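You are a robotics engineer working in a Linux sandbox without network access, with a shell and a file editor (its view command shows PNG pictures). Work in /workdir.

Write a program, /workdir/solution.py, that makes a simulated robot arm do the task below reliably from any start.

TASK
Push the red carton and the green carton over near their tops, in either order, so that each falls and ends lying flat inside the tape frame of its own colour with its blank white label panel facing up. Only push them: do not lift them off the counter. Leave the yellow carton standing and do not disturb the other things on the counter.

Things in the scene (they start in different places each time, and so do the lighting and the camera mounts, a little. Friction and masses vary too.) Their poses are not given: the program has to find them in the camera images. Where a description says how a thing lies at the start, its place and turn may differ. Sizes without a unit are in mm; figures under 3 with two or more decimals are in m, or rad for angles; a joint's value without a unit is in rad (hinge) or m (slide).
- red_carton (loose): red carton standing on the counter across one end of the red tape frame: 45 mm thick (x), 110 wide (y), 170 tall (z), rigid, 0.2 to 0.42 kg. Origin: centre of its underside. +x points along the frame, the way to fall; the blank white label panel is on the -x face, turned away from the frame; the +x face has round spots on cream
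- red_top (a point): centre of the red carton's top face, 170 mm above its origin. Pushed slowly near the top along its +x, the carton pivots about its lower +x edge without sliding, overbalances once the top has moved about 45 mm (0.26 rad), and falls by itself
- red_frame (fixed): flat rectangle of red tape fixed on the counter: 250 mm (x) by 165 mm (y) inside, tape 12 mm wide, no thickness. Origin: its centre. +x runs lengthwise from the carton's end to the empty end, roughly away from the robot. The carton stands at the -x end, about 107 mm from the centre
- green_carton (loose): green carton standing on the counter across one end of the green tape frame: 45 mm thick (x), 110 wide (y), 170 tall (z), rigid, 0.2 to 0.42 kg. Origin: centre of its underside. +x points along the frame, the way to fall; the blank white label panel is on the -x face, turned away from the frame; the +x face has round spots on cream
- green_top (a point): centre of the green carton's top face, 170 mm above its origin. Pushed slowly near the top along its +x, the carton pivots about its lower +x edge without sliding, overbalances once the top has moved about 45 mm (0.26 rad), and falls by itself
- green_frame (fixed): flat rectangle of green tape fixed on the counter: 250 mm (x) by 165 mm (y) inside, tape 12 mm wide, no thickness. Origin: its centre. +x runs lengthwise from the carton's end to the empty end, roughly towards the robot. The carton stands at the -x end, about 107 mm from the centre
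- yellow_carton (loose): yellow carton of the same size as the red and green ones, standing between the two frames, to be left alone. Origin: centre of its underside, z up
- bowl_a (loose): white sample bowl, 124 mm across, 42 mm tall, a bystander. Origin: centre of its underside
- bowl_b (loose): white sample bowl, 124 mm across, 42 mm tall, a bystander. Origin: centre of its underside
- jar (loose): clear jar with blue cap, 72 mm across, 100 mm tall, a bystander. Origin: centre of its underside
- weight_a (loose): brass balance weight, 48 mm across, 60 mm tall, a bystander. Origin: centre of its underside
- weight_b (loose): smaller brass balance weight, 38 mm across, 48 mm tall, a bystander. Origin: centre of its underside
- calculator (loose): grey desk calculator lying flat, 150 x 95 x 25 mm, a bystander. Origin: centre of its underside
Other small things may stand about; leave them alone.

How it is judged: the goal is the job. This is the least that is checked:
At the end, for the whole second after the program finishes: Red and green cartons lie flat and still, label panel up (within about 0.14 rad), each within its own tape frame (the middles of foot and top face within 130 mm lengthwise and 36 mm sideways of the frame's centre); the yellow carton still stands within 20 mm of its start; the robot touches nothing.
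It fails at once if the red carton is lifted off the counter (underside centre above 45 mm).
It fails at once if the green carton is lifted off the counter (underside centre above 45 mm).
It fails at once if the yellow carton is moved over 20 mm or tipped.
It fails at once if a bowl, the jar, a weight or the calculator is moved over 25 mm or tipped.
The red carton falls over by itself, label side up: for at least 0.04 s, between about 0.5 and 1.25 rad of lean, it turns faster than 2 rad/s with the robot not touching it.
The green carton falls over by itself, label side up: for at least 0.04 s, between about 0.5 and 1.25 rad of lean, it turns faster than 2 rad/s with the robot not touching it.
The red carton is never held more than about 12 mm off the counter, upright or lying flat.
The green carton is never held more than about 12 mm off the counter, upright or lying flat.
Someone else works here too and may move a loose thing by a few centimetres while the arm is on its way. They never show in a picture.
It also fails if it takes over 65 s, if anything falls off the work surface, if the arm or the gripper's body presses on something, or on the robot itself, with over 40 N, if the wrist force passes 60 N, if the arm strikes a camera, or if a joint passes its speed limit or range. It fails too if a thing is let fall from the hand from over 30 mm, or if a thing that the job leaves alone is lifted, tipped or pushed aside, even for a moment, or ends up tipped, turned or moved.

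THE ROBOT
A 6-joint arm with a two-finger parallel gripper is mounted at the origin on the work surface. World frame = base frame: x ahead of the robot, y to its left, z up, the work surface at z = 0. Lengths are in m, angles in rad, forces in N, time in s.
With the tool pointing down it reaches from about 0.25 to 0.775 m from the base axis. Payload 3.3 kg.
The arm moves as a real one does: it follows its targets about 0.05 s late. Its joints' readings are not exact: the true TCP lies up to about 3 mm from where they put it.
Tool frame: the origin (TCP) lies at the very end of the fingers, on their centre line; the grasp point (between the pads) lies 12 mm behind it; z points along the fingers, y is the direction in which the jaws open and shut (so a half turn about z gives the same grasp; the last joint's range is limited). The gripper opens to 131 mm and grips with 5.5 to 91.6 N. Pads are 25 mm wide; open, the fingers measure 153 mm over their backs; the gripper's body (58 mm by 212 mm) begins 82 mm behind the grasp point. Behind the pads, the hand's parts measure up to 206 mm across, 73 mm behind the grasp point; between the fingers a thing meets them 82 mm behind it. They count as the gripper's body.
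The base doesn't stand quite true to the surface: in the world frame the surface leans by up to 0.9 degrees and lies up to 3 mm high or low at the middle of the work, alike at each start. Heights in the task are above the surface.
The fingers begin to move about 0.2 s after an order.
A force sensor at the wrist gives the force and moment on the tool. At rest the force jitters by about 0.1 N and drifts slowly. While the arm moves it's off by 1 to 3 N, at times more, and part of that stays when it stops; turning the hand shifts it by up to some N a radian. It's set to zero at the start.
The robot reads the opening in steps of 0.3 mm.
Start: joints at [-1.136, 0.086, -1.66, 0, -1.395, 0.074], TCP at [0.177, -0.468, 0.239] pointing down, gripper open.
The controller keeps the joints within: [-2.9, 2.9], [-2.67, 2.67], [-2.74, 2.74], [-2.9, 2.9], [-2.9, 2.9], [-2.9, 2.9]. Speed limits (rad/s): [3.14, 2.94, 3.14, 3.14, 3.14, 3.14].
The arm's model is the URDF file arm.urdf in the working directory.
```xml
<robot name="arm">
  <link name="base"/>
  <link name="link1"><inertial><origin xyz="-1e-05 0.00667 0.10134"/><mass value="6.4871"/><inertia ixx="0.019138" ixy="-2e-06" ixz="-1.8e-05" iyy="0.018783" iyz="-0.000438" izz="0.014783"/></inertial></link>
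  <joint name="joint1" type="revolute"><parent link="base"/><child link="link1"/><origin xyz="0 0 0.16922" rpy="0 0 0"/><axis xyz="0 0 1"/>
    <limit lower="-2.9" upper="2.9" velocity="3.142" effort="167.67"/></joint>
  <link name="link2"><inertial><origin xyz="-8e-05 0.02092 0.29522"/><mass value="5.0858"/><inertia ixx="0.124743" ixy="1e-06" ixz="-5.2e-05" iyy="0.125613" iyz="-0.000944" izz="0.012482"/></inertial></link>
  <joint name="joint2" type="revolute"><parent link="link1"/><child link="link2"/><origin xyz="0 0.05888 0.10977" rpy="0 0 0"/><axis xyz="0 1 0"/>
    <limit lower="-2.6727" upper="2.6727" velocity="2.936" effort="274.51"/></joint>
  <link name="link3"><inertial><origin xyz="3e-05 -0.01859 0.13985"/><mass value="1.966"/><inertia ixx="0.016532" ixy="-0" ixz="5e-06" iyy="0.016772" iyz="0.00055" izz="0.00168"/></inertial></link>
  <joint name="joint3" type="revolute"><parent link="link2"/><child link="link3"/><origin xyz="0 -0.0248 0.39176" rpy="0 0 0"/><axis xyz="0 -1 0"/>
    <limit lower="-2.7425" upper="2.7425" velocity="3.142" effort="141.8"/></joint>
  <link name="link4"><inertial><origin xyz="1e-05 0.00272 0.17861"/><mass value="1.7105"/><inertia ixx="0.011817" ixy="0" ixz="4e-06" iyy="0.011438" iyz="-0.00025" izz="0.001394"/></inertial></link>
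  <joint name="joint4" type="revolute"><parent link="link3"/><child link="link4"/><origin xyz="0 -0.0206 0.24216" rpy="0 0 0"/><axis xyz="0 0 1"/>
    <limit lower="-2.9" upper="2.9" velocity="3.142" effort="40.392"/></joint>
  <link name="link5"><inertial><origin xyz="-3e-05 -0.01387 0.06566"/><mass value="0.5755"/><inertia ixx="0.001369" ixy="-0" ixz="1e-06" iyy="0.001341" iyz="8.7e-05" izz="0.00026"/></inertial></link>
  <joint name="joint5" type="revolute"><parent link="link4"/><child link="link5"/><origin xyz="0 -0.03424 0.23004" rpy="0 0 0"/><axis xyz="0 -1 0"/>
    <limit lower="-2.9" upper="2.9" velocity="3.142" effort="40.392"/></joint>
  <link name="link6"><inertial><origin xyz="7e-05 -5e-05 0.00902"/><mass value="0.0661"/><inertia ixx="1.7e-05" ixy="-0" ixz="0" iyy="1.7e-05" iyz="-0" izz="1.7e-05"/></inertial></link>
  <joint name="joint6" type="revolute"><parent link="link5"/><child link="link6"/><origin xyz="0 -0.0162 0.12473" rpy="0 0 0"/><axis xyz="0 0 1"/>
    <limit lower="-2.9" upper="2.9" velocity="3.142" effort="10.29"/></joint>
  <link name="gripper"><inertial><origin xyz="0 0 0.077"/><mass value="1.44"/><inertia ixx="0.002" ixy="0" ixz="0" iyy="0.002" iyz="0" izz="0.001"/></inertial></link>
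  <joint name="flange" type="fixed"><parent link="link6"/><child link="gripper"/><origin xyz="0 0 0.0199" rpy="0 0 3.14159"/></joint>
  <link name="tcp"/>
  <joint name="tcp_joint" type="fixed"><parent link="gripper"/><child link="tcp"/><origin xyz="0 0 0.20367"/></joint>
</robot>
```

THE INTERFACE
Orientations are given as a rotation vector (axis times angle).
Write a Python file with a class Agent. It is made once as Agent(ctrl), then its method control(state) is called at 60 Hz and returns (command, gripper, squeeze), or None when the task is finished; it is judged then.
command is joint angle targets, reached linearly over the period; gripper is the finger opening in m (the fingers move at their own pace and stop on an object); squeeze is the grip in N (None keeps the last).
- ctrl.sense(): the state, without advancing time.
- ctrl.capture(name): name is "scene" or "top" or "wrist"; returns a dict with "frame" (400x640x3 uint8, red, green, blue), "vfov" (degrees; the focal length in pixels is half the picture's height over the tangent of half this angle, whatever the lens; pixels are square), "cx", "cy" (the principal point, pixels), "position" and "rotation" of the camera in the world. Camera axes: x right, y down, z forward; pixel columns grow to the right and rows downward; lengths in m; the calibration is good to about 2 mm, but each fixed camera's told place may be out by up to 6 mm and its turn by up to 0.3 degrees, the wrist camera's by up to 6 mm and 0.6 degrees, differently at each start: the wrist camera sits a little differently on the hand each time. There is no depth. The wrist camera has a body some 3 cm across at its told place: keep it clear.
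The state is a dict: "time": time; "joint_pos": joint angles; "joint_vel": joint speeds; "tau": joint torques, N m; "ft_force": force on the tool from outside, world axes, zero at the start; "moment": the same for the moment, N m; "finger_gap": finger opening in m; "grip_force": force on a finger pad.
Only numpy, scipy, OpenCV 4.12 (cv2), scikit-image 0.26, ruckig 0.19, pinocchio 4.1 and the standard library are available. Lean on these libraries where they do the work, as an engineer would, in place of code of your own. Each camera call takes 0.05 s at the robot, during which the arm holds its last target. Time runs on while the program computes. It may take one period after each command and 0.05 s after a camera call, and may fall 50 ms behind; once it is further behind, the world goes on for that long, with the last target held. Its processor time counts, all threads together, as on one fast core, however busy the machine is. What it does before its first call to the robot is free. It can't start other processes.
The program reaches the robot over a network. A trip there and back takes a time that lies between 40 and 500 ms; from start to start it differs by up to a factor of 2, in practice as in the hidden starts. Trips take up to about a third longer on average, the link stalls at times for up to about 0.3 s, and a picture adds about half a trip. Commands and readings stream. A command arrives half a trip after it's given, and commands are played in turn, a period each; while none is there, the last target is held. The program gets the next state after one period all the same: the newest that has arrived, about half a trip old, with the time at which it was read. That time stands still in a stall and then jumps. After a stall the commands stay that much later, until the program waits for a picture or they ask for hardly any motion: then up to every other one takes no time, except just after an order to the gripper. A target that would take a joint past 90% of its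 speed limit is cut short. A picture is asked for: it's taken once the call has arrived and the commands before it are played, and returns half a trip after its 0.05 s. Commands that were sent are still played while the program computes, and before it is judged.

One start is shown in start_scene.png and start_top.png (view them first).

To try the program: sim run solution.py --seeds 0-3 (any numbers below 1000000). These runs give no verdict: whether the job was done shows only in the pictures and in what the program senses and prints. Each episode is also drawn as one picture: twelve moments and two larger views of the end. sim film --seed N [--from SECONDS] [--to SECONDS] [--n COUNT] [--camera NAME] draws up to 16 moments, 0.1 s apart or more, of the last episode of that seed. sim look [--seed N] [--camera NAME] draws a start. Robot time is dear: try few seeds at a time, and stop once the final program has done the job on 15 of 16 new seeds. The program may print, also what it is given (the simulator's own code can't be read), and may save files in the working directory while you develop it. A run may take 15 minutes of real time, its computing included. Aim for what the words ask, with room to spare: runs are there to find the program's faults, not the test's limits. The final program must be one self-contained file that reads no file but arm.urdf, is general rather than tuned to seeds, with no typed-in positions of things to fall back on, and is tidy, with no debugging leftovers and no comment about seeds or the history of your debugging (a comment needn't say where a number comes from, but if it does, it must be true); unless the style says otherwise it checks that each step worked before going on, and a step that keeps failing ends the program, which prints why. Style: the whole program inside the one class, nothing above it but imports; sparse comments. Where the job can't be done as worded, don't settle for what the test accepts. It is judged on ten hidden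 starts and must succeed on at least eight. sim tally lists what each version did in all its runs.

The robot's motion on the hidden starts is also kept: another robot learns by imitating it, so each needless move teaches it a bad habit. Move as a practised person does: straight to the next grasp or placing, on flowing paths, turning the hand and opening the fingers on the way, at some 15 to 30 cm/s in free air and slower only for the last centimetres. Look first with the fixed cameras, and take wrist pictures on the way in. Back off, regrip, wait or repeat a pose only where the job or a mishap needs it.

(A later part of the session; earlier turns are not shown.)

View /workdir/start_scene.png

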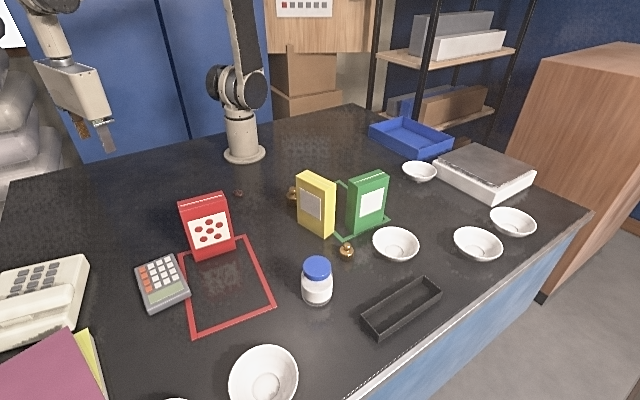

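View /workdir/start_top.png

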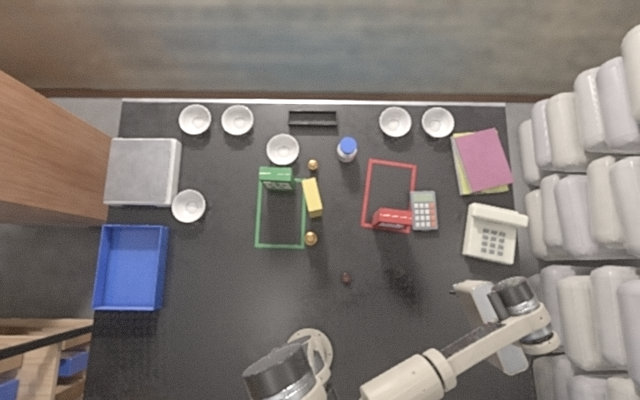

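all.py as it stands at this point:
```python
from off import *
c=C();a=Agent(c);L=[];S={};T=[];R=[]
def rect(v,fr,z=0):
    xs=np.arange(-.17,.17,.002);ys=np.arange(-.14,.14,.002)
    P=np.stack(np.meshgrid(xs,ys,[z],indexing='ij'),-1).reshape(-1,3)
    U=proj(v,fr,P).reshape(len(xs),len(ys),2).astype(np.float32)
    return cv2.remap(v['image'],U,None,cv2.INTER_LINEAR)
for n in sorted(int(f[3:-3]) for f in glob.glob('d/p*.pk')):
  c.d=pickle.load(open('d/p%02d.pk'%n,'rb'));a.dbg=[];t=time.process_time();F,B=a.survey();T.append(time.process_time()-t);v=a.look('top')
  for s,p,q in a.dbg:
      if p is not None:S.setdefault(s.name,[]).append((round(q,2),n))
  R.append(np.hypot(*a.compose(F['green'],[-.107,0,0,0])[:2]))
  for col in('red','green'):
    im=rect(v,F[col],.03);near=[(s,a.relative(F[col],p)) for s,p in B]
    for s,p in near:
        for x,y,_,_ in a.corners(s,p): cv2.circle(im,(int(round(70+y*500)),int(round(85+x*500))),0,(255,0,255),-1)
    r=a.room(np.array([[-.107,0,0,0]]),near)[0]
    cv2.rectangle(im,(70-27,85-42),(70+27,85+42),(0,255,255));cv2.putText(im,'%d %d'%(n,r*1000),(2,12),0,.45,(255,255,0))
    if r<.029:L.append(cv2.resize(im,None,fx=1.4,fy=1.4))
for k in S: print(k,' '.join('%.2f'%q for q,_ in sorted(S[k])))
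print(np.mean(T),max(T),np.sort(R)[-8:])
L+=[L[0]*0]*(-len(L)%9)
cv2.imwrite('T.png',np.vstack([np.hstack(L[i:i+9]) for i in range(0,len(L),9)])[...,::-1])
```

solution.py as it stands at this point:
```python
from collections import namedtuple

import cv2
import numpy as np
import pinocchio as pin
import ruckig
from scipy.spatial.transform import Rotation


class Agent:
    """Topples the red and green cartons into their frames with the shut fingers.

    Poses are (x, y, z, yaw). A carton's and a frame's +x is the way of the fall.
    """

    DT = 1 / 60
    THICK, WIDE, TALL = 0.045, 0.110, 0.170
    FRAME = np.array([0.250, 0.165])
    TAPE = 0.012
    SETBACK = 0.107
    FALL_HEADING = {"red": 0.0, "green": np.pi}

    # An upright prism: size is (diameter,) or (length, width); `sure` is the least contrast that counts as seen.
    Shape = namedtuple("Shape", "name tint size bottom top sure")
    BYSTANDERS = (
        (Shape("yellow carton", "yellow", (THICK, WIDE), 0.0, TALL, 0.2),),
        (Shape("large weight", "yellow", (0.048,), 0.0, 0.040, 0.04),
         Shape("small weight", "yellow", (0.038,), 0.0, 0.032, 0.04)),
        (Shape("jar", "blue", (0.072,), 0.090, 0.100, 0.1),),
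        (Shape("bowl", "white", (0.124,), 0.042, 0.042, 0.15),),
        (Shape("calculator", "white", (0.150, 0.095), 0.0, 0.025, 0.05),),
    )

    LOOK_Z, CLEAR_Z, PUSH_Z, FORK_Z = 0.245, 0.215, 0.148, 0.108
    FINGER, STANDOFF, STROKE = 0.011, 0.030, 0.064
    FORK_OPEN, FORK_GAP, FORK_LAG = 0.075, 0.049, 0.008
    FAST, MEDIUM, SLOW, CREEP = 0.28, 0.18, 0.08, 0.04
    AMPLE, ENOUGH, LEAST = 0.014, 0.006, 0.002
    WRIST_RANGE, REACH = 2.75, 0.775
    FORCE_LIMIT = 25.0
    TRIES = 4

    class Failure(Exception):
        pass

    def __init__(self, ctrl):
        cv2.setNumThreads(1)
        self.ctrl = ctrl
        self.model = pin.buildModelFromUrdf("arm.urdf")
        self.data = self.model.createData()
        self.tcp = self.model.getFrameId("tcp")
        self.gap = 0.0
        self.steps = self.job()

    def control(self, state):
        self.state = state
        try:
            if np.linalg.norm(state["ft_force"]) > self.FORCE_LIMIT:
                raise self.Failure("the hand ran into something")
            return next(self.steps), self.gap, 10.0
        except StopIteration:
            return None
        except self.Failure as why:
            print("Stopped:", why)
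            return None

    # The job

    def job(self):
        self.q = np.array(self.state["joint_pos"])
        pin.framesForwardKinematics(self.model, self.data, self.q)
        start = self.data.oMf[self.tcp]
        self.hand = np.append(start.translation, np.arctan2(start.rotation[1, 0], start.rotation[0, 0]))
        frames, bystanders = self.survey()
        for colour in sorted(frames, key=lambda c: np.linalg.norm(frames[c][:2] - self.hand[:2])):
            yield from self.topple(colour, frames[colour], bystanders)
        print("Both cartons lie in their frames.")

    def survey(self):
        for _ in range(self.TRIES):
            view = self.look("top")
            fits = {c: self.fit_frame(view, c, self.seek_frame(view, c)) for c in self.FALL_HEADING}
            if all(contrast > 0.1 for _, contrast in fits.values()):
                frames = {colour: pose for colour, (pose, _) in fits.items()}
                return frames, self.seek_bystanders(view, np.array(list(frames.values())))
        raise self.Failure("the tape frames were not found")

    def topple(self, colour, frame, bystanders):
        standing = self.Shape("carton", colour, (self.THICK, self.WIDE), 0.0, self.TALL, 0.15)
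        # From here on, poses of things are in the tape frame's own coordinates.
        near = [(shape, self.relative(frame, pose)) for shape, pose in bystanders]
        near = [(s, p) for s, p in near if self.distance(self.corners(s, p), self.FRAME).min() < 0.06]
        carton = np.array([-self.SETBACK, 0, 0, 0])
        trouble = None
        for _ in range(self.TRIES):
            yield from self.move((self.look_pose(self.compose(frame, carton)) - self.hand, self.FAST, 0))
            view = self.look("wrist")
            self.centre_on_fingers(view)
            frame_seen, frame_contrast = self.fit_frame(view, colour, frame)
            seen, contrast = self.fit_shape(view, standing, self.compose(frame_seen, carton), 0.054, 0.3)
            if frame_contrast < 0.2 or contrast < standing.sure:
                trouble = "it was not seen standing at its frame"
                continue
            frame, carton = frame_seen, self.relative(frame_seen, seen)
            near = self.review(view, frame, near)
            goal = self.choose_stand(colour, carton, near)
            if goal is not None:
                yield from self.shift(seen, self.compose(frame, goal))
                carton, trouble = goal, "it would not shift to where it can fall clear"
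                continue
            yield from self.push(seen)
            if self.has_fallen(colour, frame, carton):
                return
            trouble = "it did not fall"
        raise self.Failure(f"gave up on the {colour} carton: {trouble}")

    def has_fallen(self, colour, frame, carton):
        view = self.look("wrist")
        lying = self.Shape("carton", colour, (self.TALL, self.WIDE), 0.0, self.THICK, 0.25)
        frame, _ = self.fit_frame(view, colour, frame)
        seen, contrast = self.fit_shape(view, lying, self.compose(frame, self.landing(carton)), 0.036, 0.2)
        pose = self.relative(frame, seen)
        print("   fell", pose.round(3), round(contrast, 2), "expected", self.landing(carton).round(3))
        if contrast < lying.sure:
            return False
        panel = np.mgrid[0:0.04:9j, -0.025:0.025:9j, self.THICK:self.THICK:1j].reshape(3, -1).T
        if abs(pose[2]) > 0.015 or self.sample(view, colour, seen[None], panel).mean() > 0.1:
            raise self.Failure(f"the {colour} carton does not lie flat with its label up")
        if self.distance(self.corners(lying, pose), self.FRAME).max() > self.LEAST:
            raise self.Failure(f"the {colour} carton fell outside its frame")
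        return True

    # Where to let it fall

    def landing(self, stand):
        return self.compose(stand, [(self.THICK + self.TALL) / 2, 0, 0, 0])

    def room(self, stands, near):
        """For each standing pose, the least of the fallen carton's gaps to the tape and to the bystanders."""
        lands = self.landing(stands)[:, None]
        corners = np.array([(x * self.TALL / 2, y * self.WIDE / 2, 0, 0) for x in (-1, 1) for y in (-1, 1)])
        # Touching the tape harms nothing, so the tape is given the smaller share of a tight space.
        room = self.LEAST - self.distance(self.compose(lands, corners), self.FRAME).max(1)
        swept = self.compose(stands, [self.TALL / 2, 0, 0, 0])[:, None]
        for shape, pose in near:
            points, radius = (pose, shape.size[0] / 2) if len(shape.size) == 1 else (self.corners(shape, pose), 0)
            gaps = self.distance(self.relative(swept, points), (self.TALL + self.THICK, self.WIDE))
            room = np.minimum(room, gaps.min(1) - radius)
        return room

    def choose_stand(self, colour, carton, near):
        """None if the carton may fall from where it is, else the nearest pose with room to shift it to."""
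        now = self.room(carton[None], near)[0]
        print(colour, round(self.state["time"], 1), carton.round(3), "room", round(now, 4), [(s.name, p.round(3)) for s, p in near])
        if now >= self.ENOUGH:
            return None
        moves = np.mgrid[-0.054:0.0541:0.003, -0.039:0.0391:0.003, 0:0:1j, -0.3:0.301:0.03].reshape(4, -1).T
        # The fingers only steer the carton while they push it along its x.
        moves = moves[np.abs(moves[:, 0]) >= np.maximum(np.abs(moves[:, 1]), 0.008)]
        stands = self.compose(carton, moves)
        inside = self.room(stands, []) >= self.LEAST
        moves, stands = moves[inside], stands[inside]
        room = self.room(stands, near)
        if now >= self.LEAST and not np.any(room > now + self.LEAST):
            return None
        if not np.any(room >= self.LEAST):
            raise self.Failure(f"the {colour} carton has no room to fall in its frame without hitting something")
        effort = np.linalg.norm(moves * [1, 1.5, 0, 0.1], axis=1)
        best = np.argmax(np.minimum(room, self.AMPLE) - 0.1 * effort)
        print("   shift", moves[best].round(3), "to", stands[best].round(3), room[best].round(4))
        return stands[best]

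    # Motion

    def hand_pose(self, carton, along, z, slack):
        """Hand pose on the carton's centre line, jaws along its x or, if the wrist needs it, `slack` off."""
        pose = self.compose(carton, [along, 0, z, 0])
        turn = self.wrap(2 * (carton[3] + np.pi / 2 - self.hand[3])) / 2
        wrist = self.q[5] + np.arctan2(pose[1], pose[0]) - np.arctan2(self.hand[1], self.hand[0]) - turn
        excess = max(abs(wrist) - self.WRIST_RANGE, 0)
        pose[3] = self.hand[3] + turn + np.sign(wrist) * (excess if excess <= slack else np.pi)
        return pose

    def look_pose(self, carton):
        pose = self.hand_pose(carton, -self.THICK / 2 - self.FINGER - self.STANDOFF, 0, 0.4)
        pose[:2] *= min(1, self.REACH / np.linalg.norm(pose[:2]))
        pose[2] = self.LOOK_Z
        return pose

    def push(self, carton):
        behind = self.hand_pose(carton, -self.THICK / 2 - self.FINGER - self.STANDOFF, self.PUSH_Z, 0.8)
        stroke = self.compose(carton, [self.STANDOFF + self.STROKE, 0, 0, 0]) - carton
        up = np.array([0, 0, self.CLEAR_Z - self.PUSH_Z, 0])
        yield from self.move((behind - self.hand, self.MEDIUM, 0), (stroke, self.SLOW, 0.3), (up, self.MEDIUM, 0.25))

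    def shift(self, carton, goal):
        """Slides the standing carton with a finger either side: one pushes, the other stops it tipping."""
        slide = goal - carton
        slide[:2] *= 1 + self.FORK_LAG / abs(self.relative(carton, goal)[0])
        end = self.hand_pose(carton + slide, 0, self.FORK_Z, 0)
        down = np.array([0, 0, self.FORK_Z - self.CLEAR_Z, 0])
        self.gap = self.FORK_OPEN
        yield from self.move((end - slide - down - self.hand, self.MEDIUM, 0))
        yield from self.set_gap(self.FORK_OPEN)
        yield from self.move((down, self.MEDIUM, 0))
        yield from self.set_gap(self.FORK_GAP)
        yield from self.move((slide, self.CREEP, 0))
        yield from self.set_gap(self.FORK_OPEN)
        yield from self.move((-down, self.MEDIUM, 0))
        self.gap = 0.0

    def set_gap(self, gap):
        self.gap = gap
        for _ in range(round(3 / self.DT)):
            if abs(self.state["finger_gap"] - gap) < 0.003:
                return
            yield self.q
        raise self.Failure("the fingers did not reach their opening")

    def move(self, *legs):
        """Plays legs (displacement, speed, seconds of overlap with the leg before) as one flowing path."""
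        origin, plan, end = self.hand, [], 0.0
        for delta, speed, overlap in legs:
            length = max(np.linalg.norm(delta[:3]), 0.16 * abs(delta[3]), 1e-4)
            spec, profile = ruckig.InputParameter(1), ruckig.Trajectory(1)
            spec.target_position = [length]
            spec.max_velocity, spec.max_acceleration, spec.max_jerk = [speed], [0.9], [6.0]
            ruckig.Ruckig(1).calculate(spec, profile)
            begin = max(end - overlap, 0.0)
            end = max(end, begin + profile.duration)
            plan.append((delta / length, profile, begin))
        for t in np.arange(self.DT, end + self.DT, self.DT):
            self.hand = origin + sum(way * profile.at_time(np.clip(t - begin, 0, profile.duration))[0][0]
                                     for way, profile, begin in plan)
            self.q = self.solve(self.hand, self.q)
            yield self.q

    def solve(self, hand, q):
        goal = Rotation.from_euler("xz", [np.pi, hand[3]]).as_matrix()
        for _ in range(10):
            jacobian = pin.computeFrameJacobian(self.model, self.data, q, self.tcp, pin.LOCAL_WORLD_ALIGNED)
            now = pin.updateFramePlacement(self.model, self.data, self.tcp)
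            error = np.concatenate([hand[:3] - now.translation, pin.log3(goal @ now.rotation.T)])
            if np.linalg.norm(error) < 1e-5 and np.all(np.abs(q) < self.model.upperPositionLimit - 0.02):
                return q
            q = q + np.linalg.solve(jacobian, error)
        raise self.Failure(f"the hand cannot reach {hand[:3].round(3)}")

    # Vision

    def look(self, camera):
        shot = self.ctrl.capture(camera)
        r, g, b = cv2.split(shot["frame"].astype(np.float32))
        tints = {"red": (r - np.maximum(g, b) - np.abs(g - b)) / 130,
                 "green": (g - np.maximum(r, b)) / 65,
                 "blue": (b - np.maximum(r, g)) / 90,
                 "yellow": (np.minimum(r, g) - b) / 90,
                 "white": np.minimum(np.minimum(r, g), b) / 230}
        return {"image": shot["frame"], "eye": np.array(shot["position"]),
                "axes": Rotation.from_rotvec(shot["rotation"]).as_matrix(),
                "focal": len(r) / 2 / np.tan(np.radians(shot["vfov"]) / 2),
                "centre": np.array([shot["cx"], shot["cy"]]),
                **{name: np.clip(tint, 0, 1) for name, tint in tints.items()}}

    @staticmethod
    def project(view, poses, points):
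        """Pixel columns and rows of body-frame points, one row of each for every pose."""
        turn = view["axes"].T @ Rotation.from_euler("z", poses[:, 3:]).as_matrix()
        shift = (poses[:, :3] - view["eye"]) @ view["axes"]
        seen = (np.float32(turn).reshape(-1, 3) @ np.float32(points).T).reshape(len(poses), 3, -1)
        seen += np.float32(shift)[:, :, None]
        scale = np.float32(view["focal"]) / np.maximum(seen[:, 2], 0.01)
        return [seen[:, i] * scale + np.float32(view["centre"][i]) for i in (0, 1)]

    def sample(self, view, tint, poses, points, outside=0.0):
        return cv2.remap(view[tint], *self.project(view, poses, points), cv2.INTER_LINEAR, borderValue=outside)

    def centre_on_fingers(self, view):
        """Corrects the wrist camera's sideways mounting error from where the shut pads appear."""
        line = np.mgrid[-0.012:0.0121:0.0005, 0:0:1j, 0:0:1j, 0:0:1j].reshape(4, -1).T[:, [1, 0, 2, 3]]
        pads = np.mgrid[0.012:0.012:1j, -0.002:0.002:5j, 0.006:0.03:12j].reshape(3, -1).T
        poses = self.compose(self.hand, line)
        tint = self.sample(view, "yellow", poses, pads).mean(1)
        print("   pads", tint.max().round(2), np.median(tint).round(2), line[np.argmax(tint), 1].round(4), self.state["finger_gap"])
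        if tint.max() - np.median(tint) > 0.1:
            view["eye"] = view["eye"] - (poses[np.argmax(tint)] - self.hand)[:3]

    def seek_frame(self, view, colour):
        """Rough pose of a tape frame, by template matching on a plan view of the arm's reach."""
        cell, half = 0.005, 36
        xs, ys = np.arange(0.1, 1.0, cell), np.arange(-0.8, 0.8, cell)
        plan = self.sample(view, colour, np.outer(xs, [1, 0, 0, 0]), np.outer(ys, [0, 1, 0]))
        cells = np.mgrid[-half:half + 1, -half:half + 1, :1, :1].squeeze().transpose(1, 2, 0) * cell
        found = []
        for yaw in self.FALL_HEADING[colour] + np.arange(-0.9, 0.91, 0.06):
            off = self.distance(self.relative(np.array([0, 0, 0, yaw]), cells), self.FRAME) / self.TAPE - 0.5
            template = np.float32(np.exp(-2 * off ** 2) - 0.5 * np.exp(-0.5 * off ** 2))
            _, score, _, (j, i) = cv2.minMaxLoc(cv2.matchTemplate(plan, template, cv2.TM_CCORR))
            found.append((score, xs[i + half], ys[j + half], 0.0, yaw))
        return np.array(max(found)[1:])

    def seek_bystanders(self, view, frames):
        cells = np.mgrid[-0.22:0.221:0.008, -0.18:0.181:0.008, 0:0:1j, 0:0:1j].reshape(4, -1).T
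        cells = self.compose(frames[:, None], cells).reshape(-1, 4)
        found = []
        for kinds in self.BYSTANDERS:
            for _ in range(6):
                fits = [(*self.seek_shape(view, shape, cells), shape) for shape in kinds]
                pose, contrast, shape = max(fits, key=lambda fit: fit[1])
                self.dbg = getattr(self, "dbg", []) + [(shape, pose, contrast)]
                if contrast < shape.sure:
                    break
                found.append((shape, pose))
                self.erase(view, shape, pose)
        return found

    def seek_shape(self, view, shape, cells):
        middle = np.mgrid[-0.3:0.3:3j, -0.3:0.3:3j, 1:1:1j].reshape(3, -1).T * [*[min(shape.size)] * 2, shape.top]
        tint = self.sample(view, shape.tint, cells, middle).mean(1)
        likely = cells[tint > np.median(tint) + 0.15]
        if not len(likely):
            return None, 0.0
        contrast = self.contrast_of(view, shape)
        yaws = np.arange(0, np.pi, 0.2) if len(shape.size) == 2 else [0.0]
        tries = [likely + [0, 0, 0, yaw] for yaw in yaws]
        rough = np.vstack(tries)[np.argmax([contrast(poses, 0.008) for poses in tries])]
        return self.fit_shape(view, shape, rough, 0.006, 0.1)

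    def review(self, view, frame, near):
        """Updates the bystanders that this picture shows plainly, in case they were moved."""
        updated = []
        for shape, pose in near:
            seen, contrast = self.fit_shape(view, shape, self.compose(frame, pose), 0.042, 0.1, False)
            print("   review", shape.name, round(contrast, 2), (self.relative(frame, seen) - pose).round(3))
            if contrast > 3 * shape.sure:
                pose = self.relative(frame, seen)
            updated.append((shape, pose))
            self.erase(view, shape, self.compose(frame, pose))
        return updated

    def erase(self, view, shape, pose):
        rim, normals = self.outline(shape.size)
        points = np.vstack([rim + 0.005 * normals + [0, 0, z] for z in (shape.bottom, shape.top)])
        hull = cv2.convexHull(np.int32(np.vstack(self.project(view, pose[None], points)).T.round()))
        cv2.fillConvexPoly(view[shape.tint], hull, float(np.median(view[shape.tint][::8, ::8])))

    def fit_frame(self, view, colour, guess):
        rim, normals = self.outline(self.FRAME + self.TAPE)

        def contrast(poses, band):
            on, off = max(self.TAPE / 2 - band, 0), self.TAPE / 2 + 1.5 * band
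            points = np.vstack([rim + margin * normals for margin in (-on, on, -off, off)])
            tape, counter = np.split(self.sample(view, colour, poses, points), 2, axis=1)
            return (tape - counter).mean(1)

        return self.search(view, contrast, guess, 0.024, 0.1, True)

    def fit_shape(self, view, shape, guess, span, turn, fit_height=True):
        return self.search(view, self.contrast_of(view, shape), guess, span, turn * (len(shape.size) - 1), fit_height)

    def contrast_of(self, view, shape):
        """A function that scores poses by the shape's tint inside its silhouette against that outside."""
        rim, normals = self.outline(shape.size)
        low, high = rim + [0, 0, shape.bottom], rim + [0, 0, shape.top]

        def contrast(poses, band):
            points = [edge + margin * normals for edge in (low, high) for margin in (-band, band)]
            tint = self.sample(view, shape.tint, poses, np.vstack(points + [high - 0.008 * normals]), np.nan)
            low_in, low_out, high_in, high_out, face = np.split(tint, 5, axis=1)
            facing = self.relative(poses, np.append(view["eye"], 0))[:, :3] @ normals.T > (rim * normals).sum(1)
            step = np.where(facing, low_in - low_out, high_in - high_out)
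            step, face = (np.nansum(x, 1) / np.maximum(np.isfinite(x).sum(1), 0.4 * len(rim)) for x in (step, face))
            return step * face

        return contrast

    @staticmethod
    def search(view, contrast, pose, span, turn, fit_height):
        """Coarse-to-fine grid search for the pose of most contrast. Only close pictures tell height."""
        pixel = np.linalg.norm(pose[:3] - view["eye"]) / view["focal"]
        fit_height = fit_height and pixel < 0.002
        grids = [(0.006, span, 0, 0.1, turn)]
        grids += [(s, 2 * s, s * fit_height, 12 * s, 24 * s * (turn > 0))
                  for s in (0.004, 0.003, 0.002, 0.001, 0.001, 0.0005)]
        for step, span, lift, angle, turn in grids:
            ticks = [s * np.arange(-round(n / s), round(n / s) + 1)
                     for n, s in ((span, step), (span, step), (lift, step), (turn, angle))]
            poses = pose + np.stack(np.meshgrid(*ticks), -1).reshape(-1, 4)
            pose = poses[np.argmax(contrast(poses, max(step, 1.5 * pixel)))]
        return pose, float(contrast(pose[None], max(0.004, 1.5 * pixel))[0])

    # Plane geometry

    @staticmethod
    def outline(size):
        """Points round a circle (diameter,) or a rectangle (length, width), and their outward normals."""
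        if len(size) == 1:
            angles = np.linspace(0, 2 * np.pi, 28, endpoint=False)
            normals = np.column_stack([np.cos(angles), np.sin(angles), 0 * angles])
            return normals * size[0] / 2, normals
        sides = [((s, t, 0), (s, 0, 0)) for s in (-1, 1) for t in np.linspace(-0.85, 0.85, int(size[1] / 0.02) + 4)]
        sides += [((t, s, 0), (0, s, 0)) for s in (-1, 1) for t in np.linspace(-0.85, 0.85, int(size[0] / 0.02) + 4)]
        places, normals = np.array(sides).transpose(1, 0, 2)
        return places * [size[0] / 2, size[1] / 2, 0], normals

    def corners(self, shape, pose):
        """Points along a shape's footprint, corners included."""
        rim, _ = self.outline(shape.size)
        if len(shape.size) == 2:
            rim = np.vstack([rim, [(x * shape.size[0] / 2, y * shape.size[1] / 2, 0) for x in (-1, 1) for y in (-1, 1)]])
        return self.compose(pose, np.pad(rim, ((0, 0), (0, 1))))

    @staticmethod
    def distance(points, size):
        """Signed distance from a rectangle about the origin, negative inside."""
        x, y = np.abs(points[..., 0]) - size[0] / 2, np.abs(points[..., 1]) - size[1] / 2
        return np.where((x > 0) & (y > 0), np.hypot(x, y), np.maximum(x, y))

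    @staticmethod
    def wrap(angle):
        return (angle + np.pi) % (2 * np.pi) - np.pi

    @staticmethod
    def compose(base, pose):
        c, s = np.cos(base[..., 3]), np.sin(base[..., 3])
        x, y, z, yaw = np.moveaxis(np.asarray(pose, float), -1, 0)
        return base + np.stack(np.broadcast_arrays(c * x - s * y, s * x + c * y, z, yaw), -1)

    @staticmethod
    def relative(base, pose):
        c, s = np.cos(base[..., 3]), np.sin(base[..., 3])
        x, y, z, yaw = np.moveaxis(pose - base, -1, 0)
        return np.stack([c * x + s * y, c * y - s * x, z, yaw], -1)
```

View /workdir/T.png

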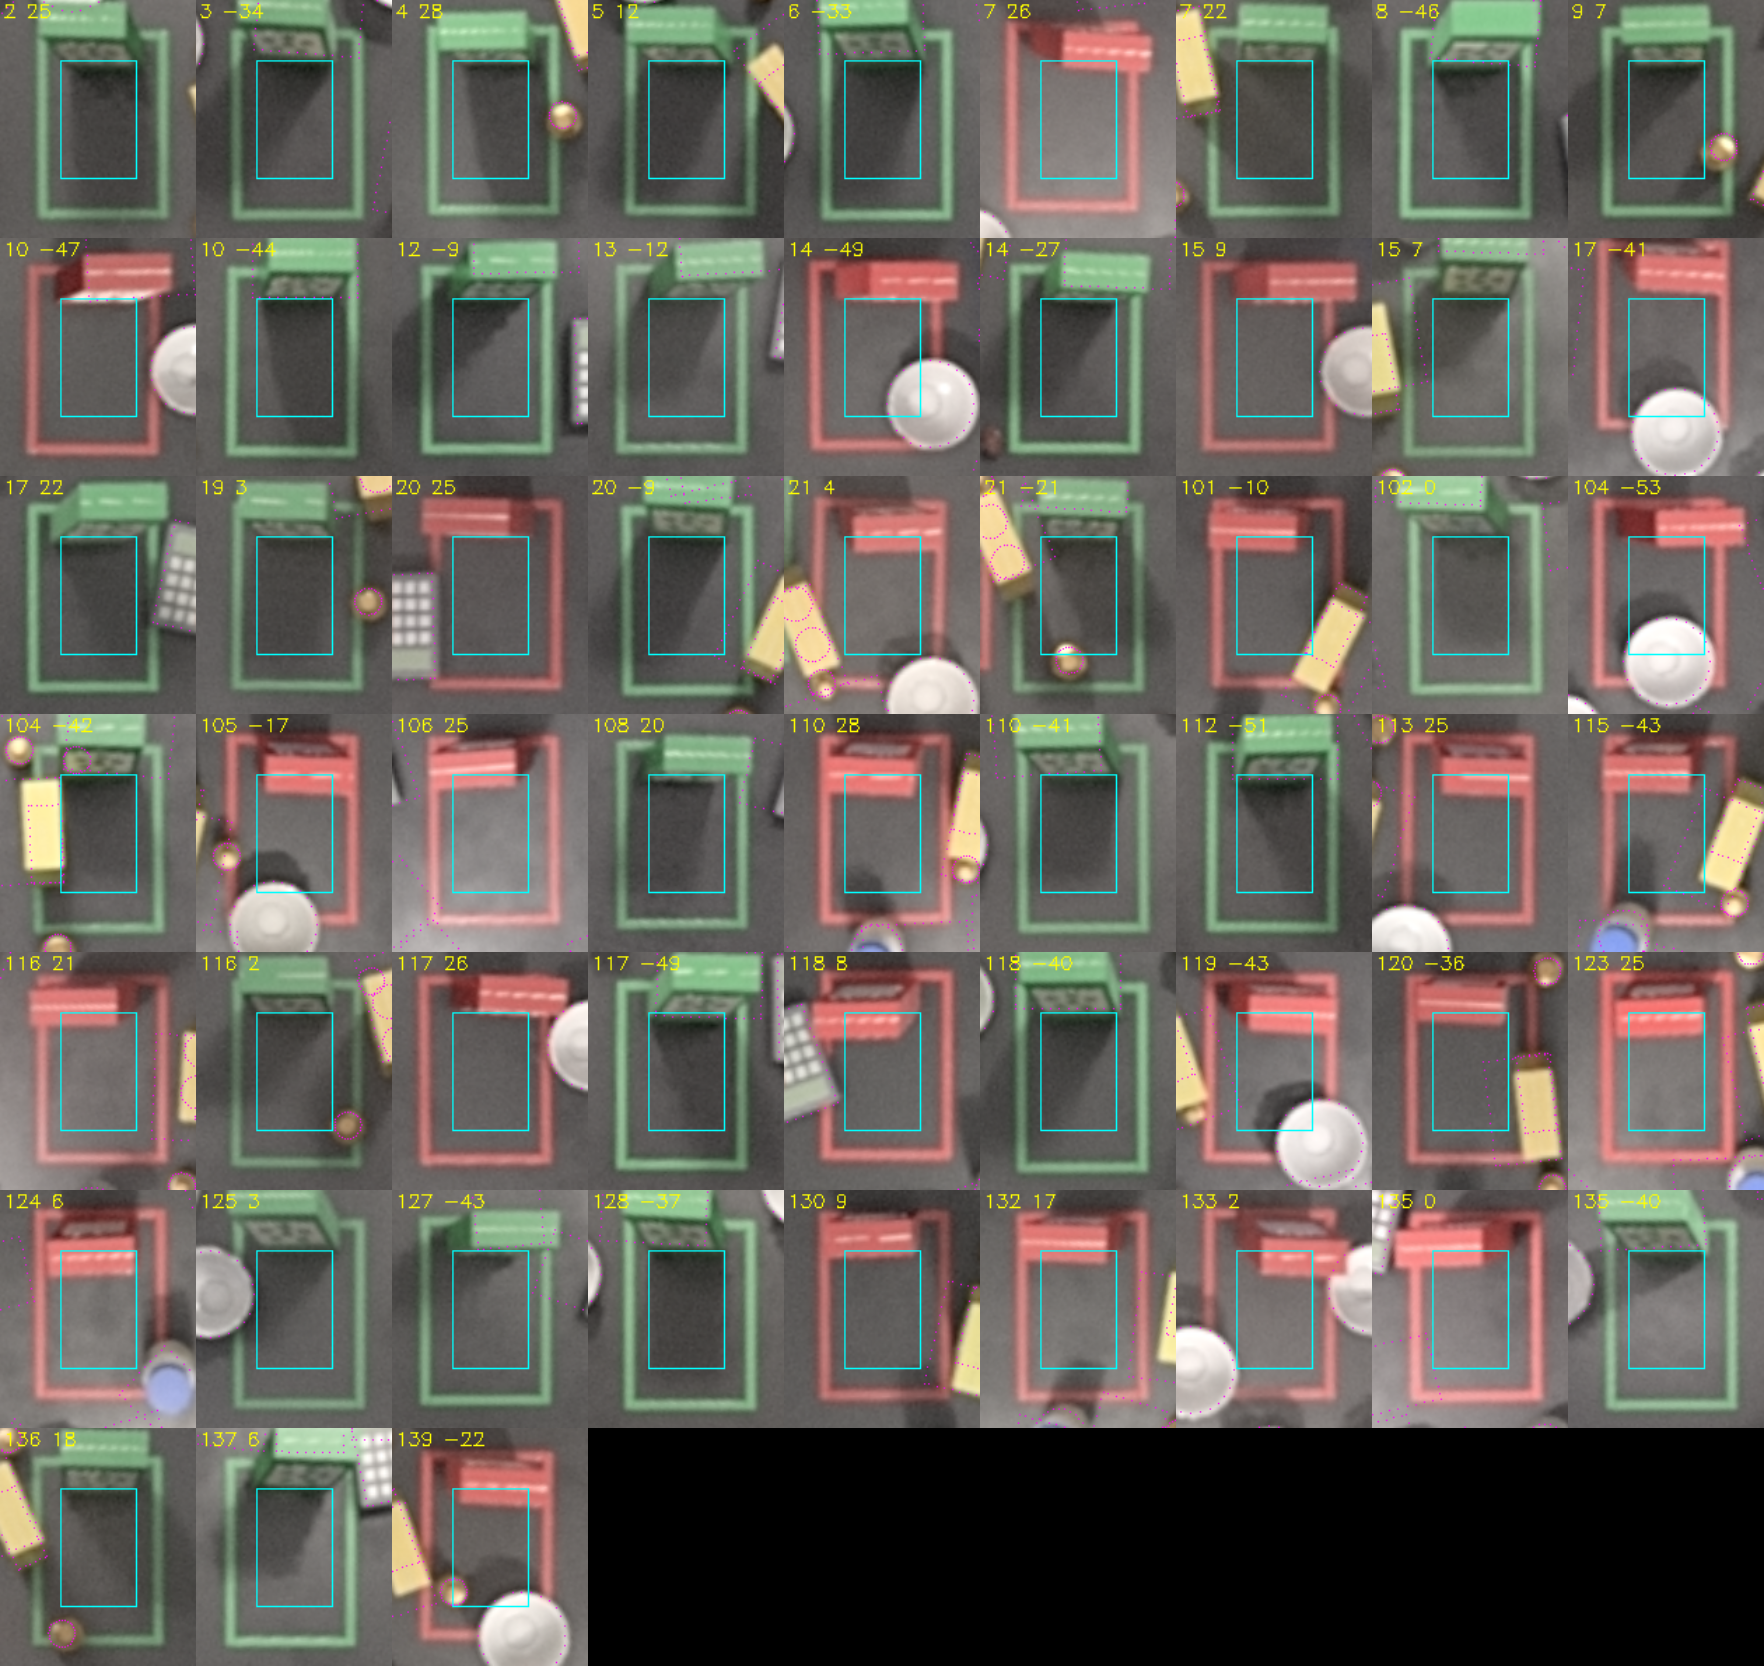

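```bash
cd /workdir; python3 - <<'E'
s=open('solution.py').read()
a=s.index('    BYSTANDERS = (');b=s.index('    LOOK_Z,')
s=s[:a]+'''    SMALL_WEIGHT = Shape("weight", "yellow", (0.038,), 0.0, 0.032, 0.04)
    BYSTANDERS = ((1, Shape("yellow carton", "yellow", (THICK, WIDE), TALL, TALL, 0.1)),
                  (2, Shape("weight", "yellow", (0.048,), 0.0, 0.040, 0.04)),
                  (1, Shape("jar", "blue", (0.072,), 0.090, 0.100, 0.06)),
                  (6, Shape("bowl", "white", (0.124,), 0.042, 0.042, 0.17)),
                  (1, Shape("calculator", "white", (0.150, 0.095), 0.025, 0.025, 0.07)))

'''+s[b:]
s=s.replace('''        for kinds in self.BYSTANDERS:
            for _ in range(6):
                fits = [(*self.seek_shape(view, shape, cells), shape) for shape in kinds]
                pose, contrast, shape = max(fits, key=lambda fit: fit[1])
''','''        for count, shape in self.BYSTANDERS:
            for _ in range(count):
                pose, contrast = self.seek_shape(view, shape, cells)
''')
s=s.replace("for z in (shape.bottom, shape.top)])","for z in (0, shape.top)])")
s=s.replace('"white": np.minimum(np.minimum(r, g), b) / 230}','"white": (2 * np.minimum(np.minimum(r, g), b) - np.maximum(np.maximum(r, g), b)) / 230}')
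s=s.replace("def fit_frame(self, view, colour, guess):","def fit_frame(self, view, colour, guess, span):").replace("guess, 0.024, 0.1, True)","guess, span, 0.1, True)")
s=s.replace("self.seek_frame(view, c))","self.seek_frame(view, c), 0)").replace("frame_contrast = self.fit_frame(view, colour, frame)","frame_contrast = self.fit_frame(view, colour, frame, 0.018)").replace("_ = self.fit_frame(view, colour, frame)","_ = self.fit_frame(view, colour, frame, 0.006)")
s=s.replace("[-0.22:0.221:0.008, -0.18:0.181:0.008,","[-0.24:0.241:0.008, -0.2:0.201:0.008,")
open('solution.py','w').write(s)
E
OMP_NUM_THREADS=1 python3 all.py
```

View /workdir/T.png

```text
yellow carton 0.02 0.04 0.05 0.05 0.05 0.05 0.05 0.06 0.06 0.06 0.06 0.07 0.16 0.19 0.21 0.21 0.21 0.21 0.21 0.21 0.22 0.22 0.22 0.23 0.23 0.23 0.23 0.24 0.24 0.24 0.24 0.24 0.25 0.25 0.25 0.25 0.25 0.25 0.25 0.25 0.25 0.26 0.26 0.26 0.26 0.27 0.27 0.27 0.27 0.28 0.28 0.28 0.29 0.29 0.29 0.30 0.30 0.30 0.32
weight 0.01 0.02 0.03 0.03 0.03 0.03 0.03 0.04 0.04 0.04 0.04 0.04 0.04 0.04 0.04 0.04 0.04 0.04 0.04 0.05 0.05 0.05 0.05 0.05 0.05 0.05 0.05 0.05 0.05 0.05 0.06 0.06 0.06 0.06 0.06 0.06 0.06 0.06 0.06 0.06 0.07 0.07 0.07 0.07 0.07 0.07 0.07 0.07 0.08 0.08 0.08 0.08 0.08 0.09 0.09 0.09 0.09 0.09 0.09 0.09 0.09 0.09 0.10 0.10 0.10 0.10 0.10 0.10 0.10 0.10 0.10 0.10 0.11 0.11 0.11 0.11 0.11 0.12 0.12 0.12 0.12 0.12 0.13 0.13 0.14 0.15 0.16 0.16 0.16 0.18 0.20 0.20 0.21 0.27
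jar 0.04 0.04 0.04 0.05 0.06 0.06 0.06 0.07 0.08 0.09 0.09 0.11 0.11 0.11 0.12 0.13 0.14 0.14 0.15 0.15 0.15 0.15 0.15 0.16 0.18 0.18 0.18 0.18 0.18 0.18 0.18 0.18 0.18 0.19 0.19 0.19 0.20 0.20 0.20 0.21 0.21 0.21 0.22 0.23 0.23 0.24 0.24 0.25 0.26 0.27 0.28
bowl 0.03 0.03 0.04 0.04 0.04 0.05 0.05 0.05 0.05 0.05 0.05 0.05 0.05 0.05 0.06 0.06 0.06 0.06 0.06 0.06 0.06 0.06 0.06 0.06 0.06 0.07 0.07 0.07 0.07 0.07 0.07 0.07 0.07 0.07 0.07 0.07 0.07 0.07 0.07 0.07 0.07 0.07 0.07 0.08 0.08 0.08 0.08 0.08 0.08 0.08 0.08 0.09 0.09 0.09 0.09 0.09 0.09 0.10 0.10 0.10 0.12 0.12 0.31 0.31 0.32 0.33 0.33 0.35 0.35 0.35 0.36 0.36 0.36 0.37 0.37 0.38 0.38 0.39 0.39 0.39 0.39 0.40 0.40 0.40 0.41 0.42 0.42 0.42 0.42 0.42 0.42 0.43 0.43 0.44 0.44 0.44 0.44 0.44 0.44 0.44 0.45 0.45 0.45 0.45 0.45 0.45 0.46 0.46 0.46 0.46 0.47 0.47 0.47 0.48 0.48 0.48 0.48 0.48 0.49 0.49 0.49 0.49 0.50 0.50 0.50 0.50 0.50 0.50 0.50 0.51 0.51 0.51 0.52 0.52 0.52 0.52 0.53 0.53 0.54 0.54 0.54 0.54 0.56 0.58
calculator 0.05 0.05 0.06 0.06 0.06 0.07 0.07 0.07 0.07 0.08 0.08 0.08 0.08 0.09 0.09 0.09 0.09 0.10 0.10 0.10 0.10 0.10 0.10 0.10 0.10 0.10 0.10 0.11 0.11 0.11 0.11 0.11 0.11 0.12 0.12 0.12 0.13 0.13 0.14 0.14 0.16 0.16 0.16 0.16 0.17 0.17 0.17 0.17 0.18 0.18 0.19 0.19 0.20 0.20 0.21 0.22 0.22 0.23 0.23 0.23 0.26 0.26
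0.07078046829032256 0.08178239099999995 [0.70316287 0.7100416  0.71085386 0.71434251 0.71628538 0.7177153  0.71792911 0.7209833 ]
```

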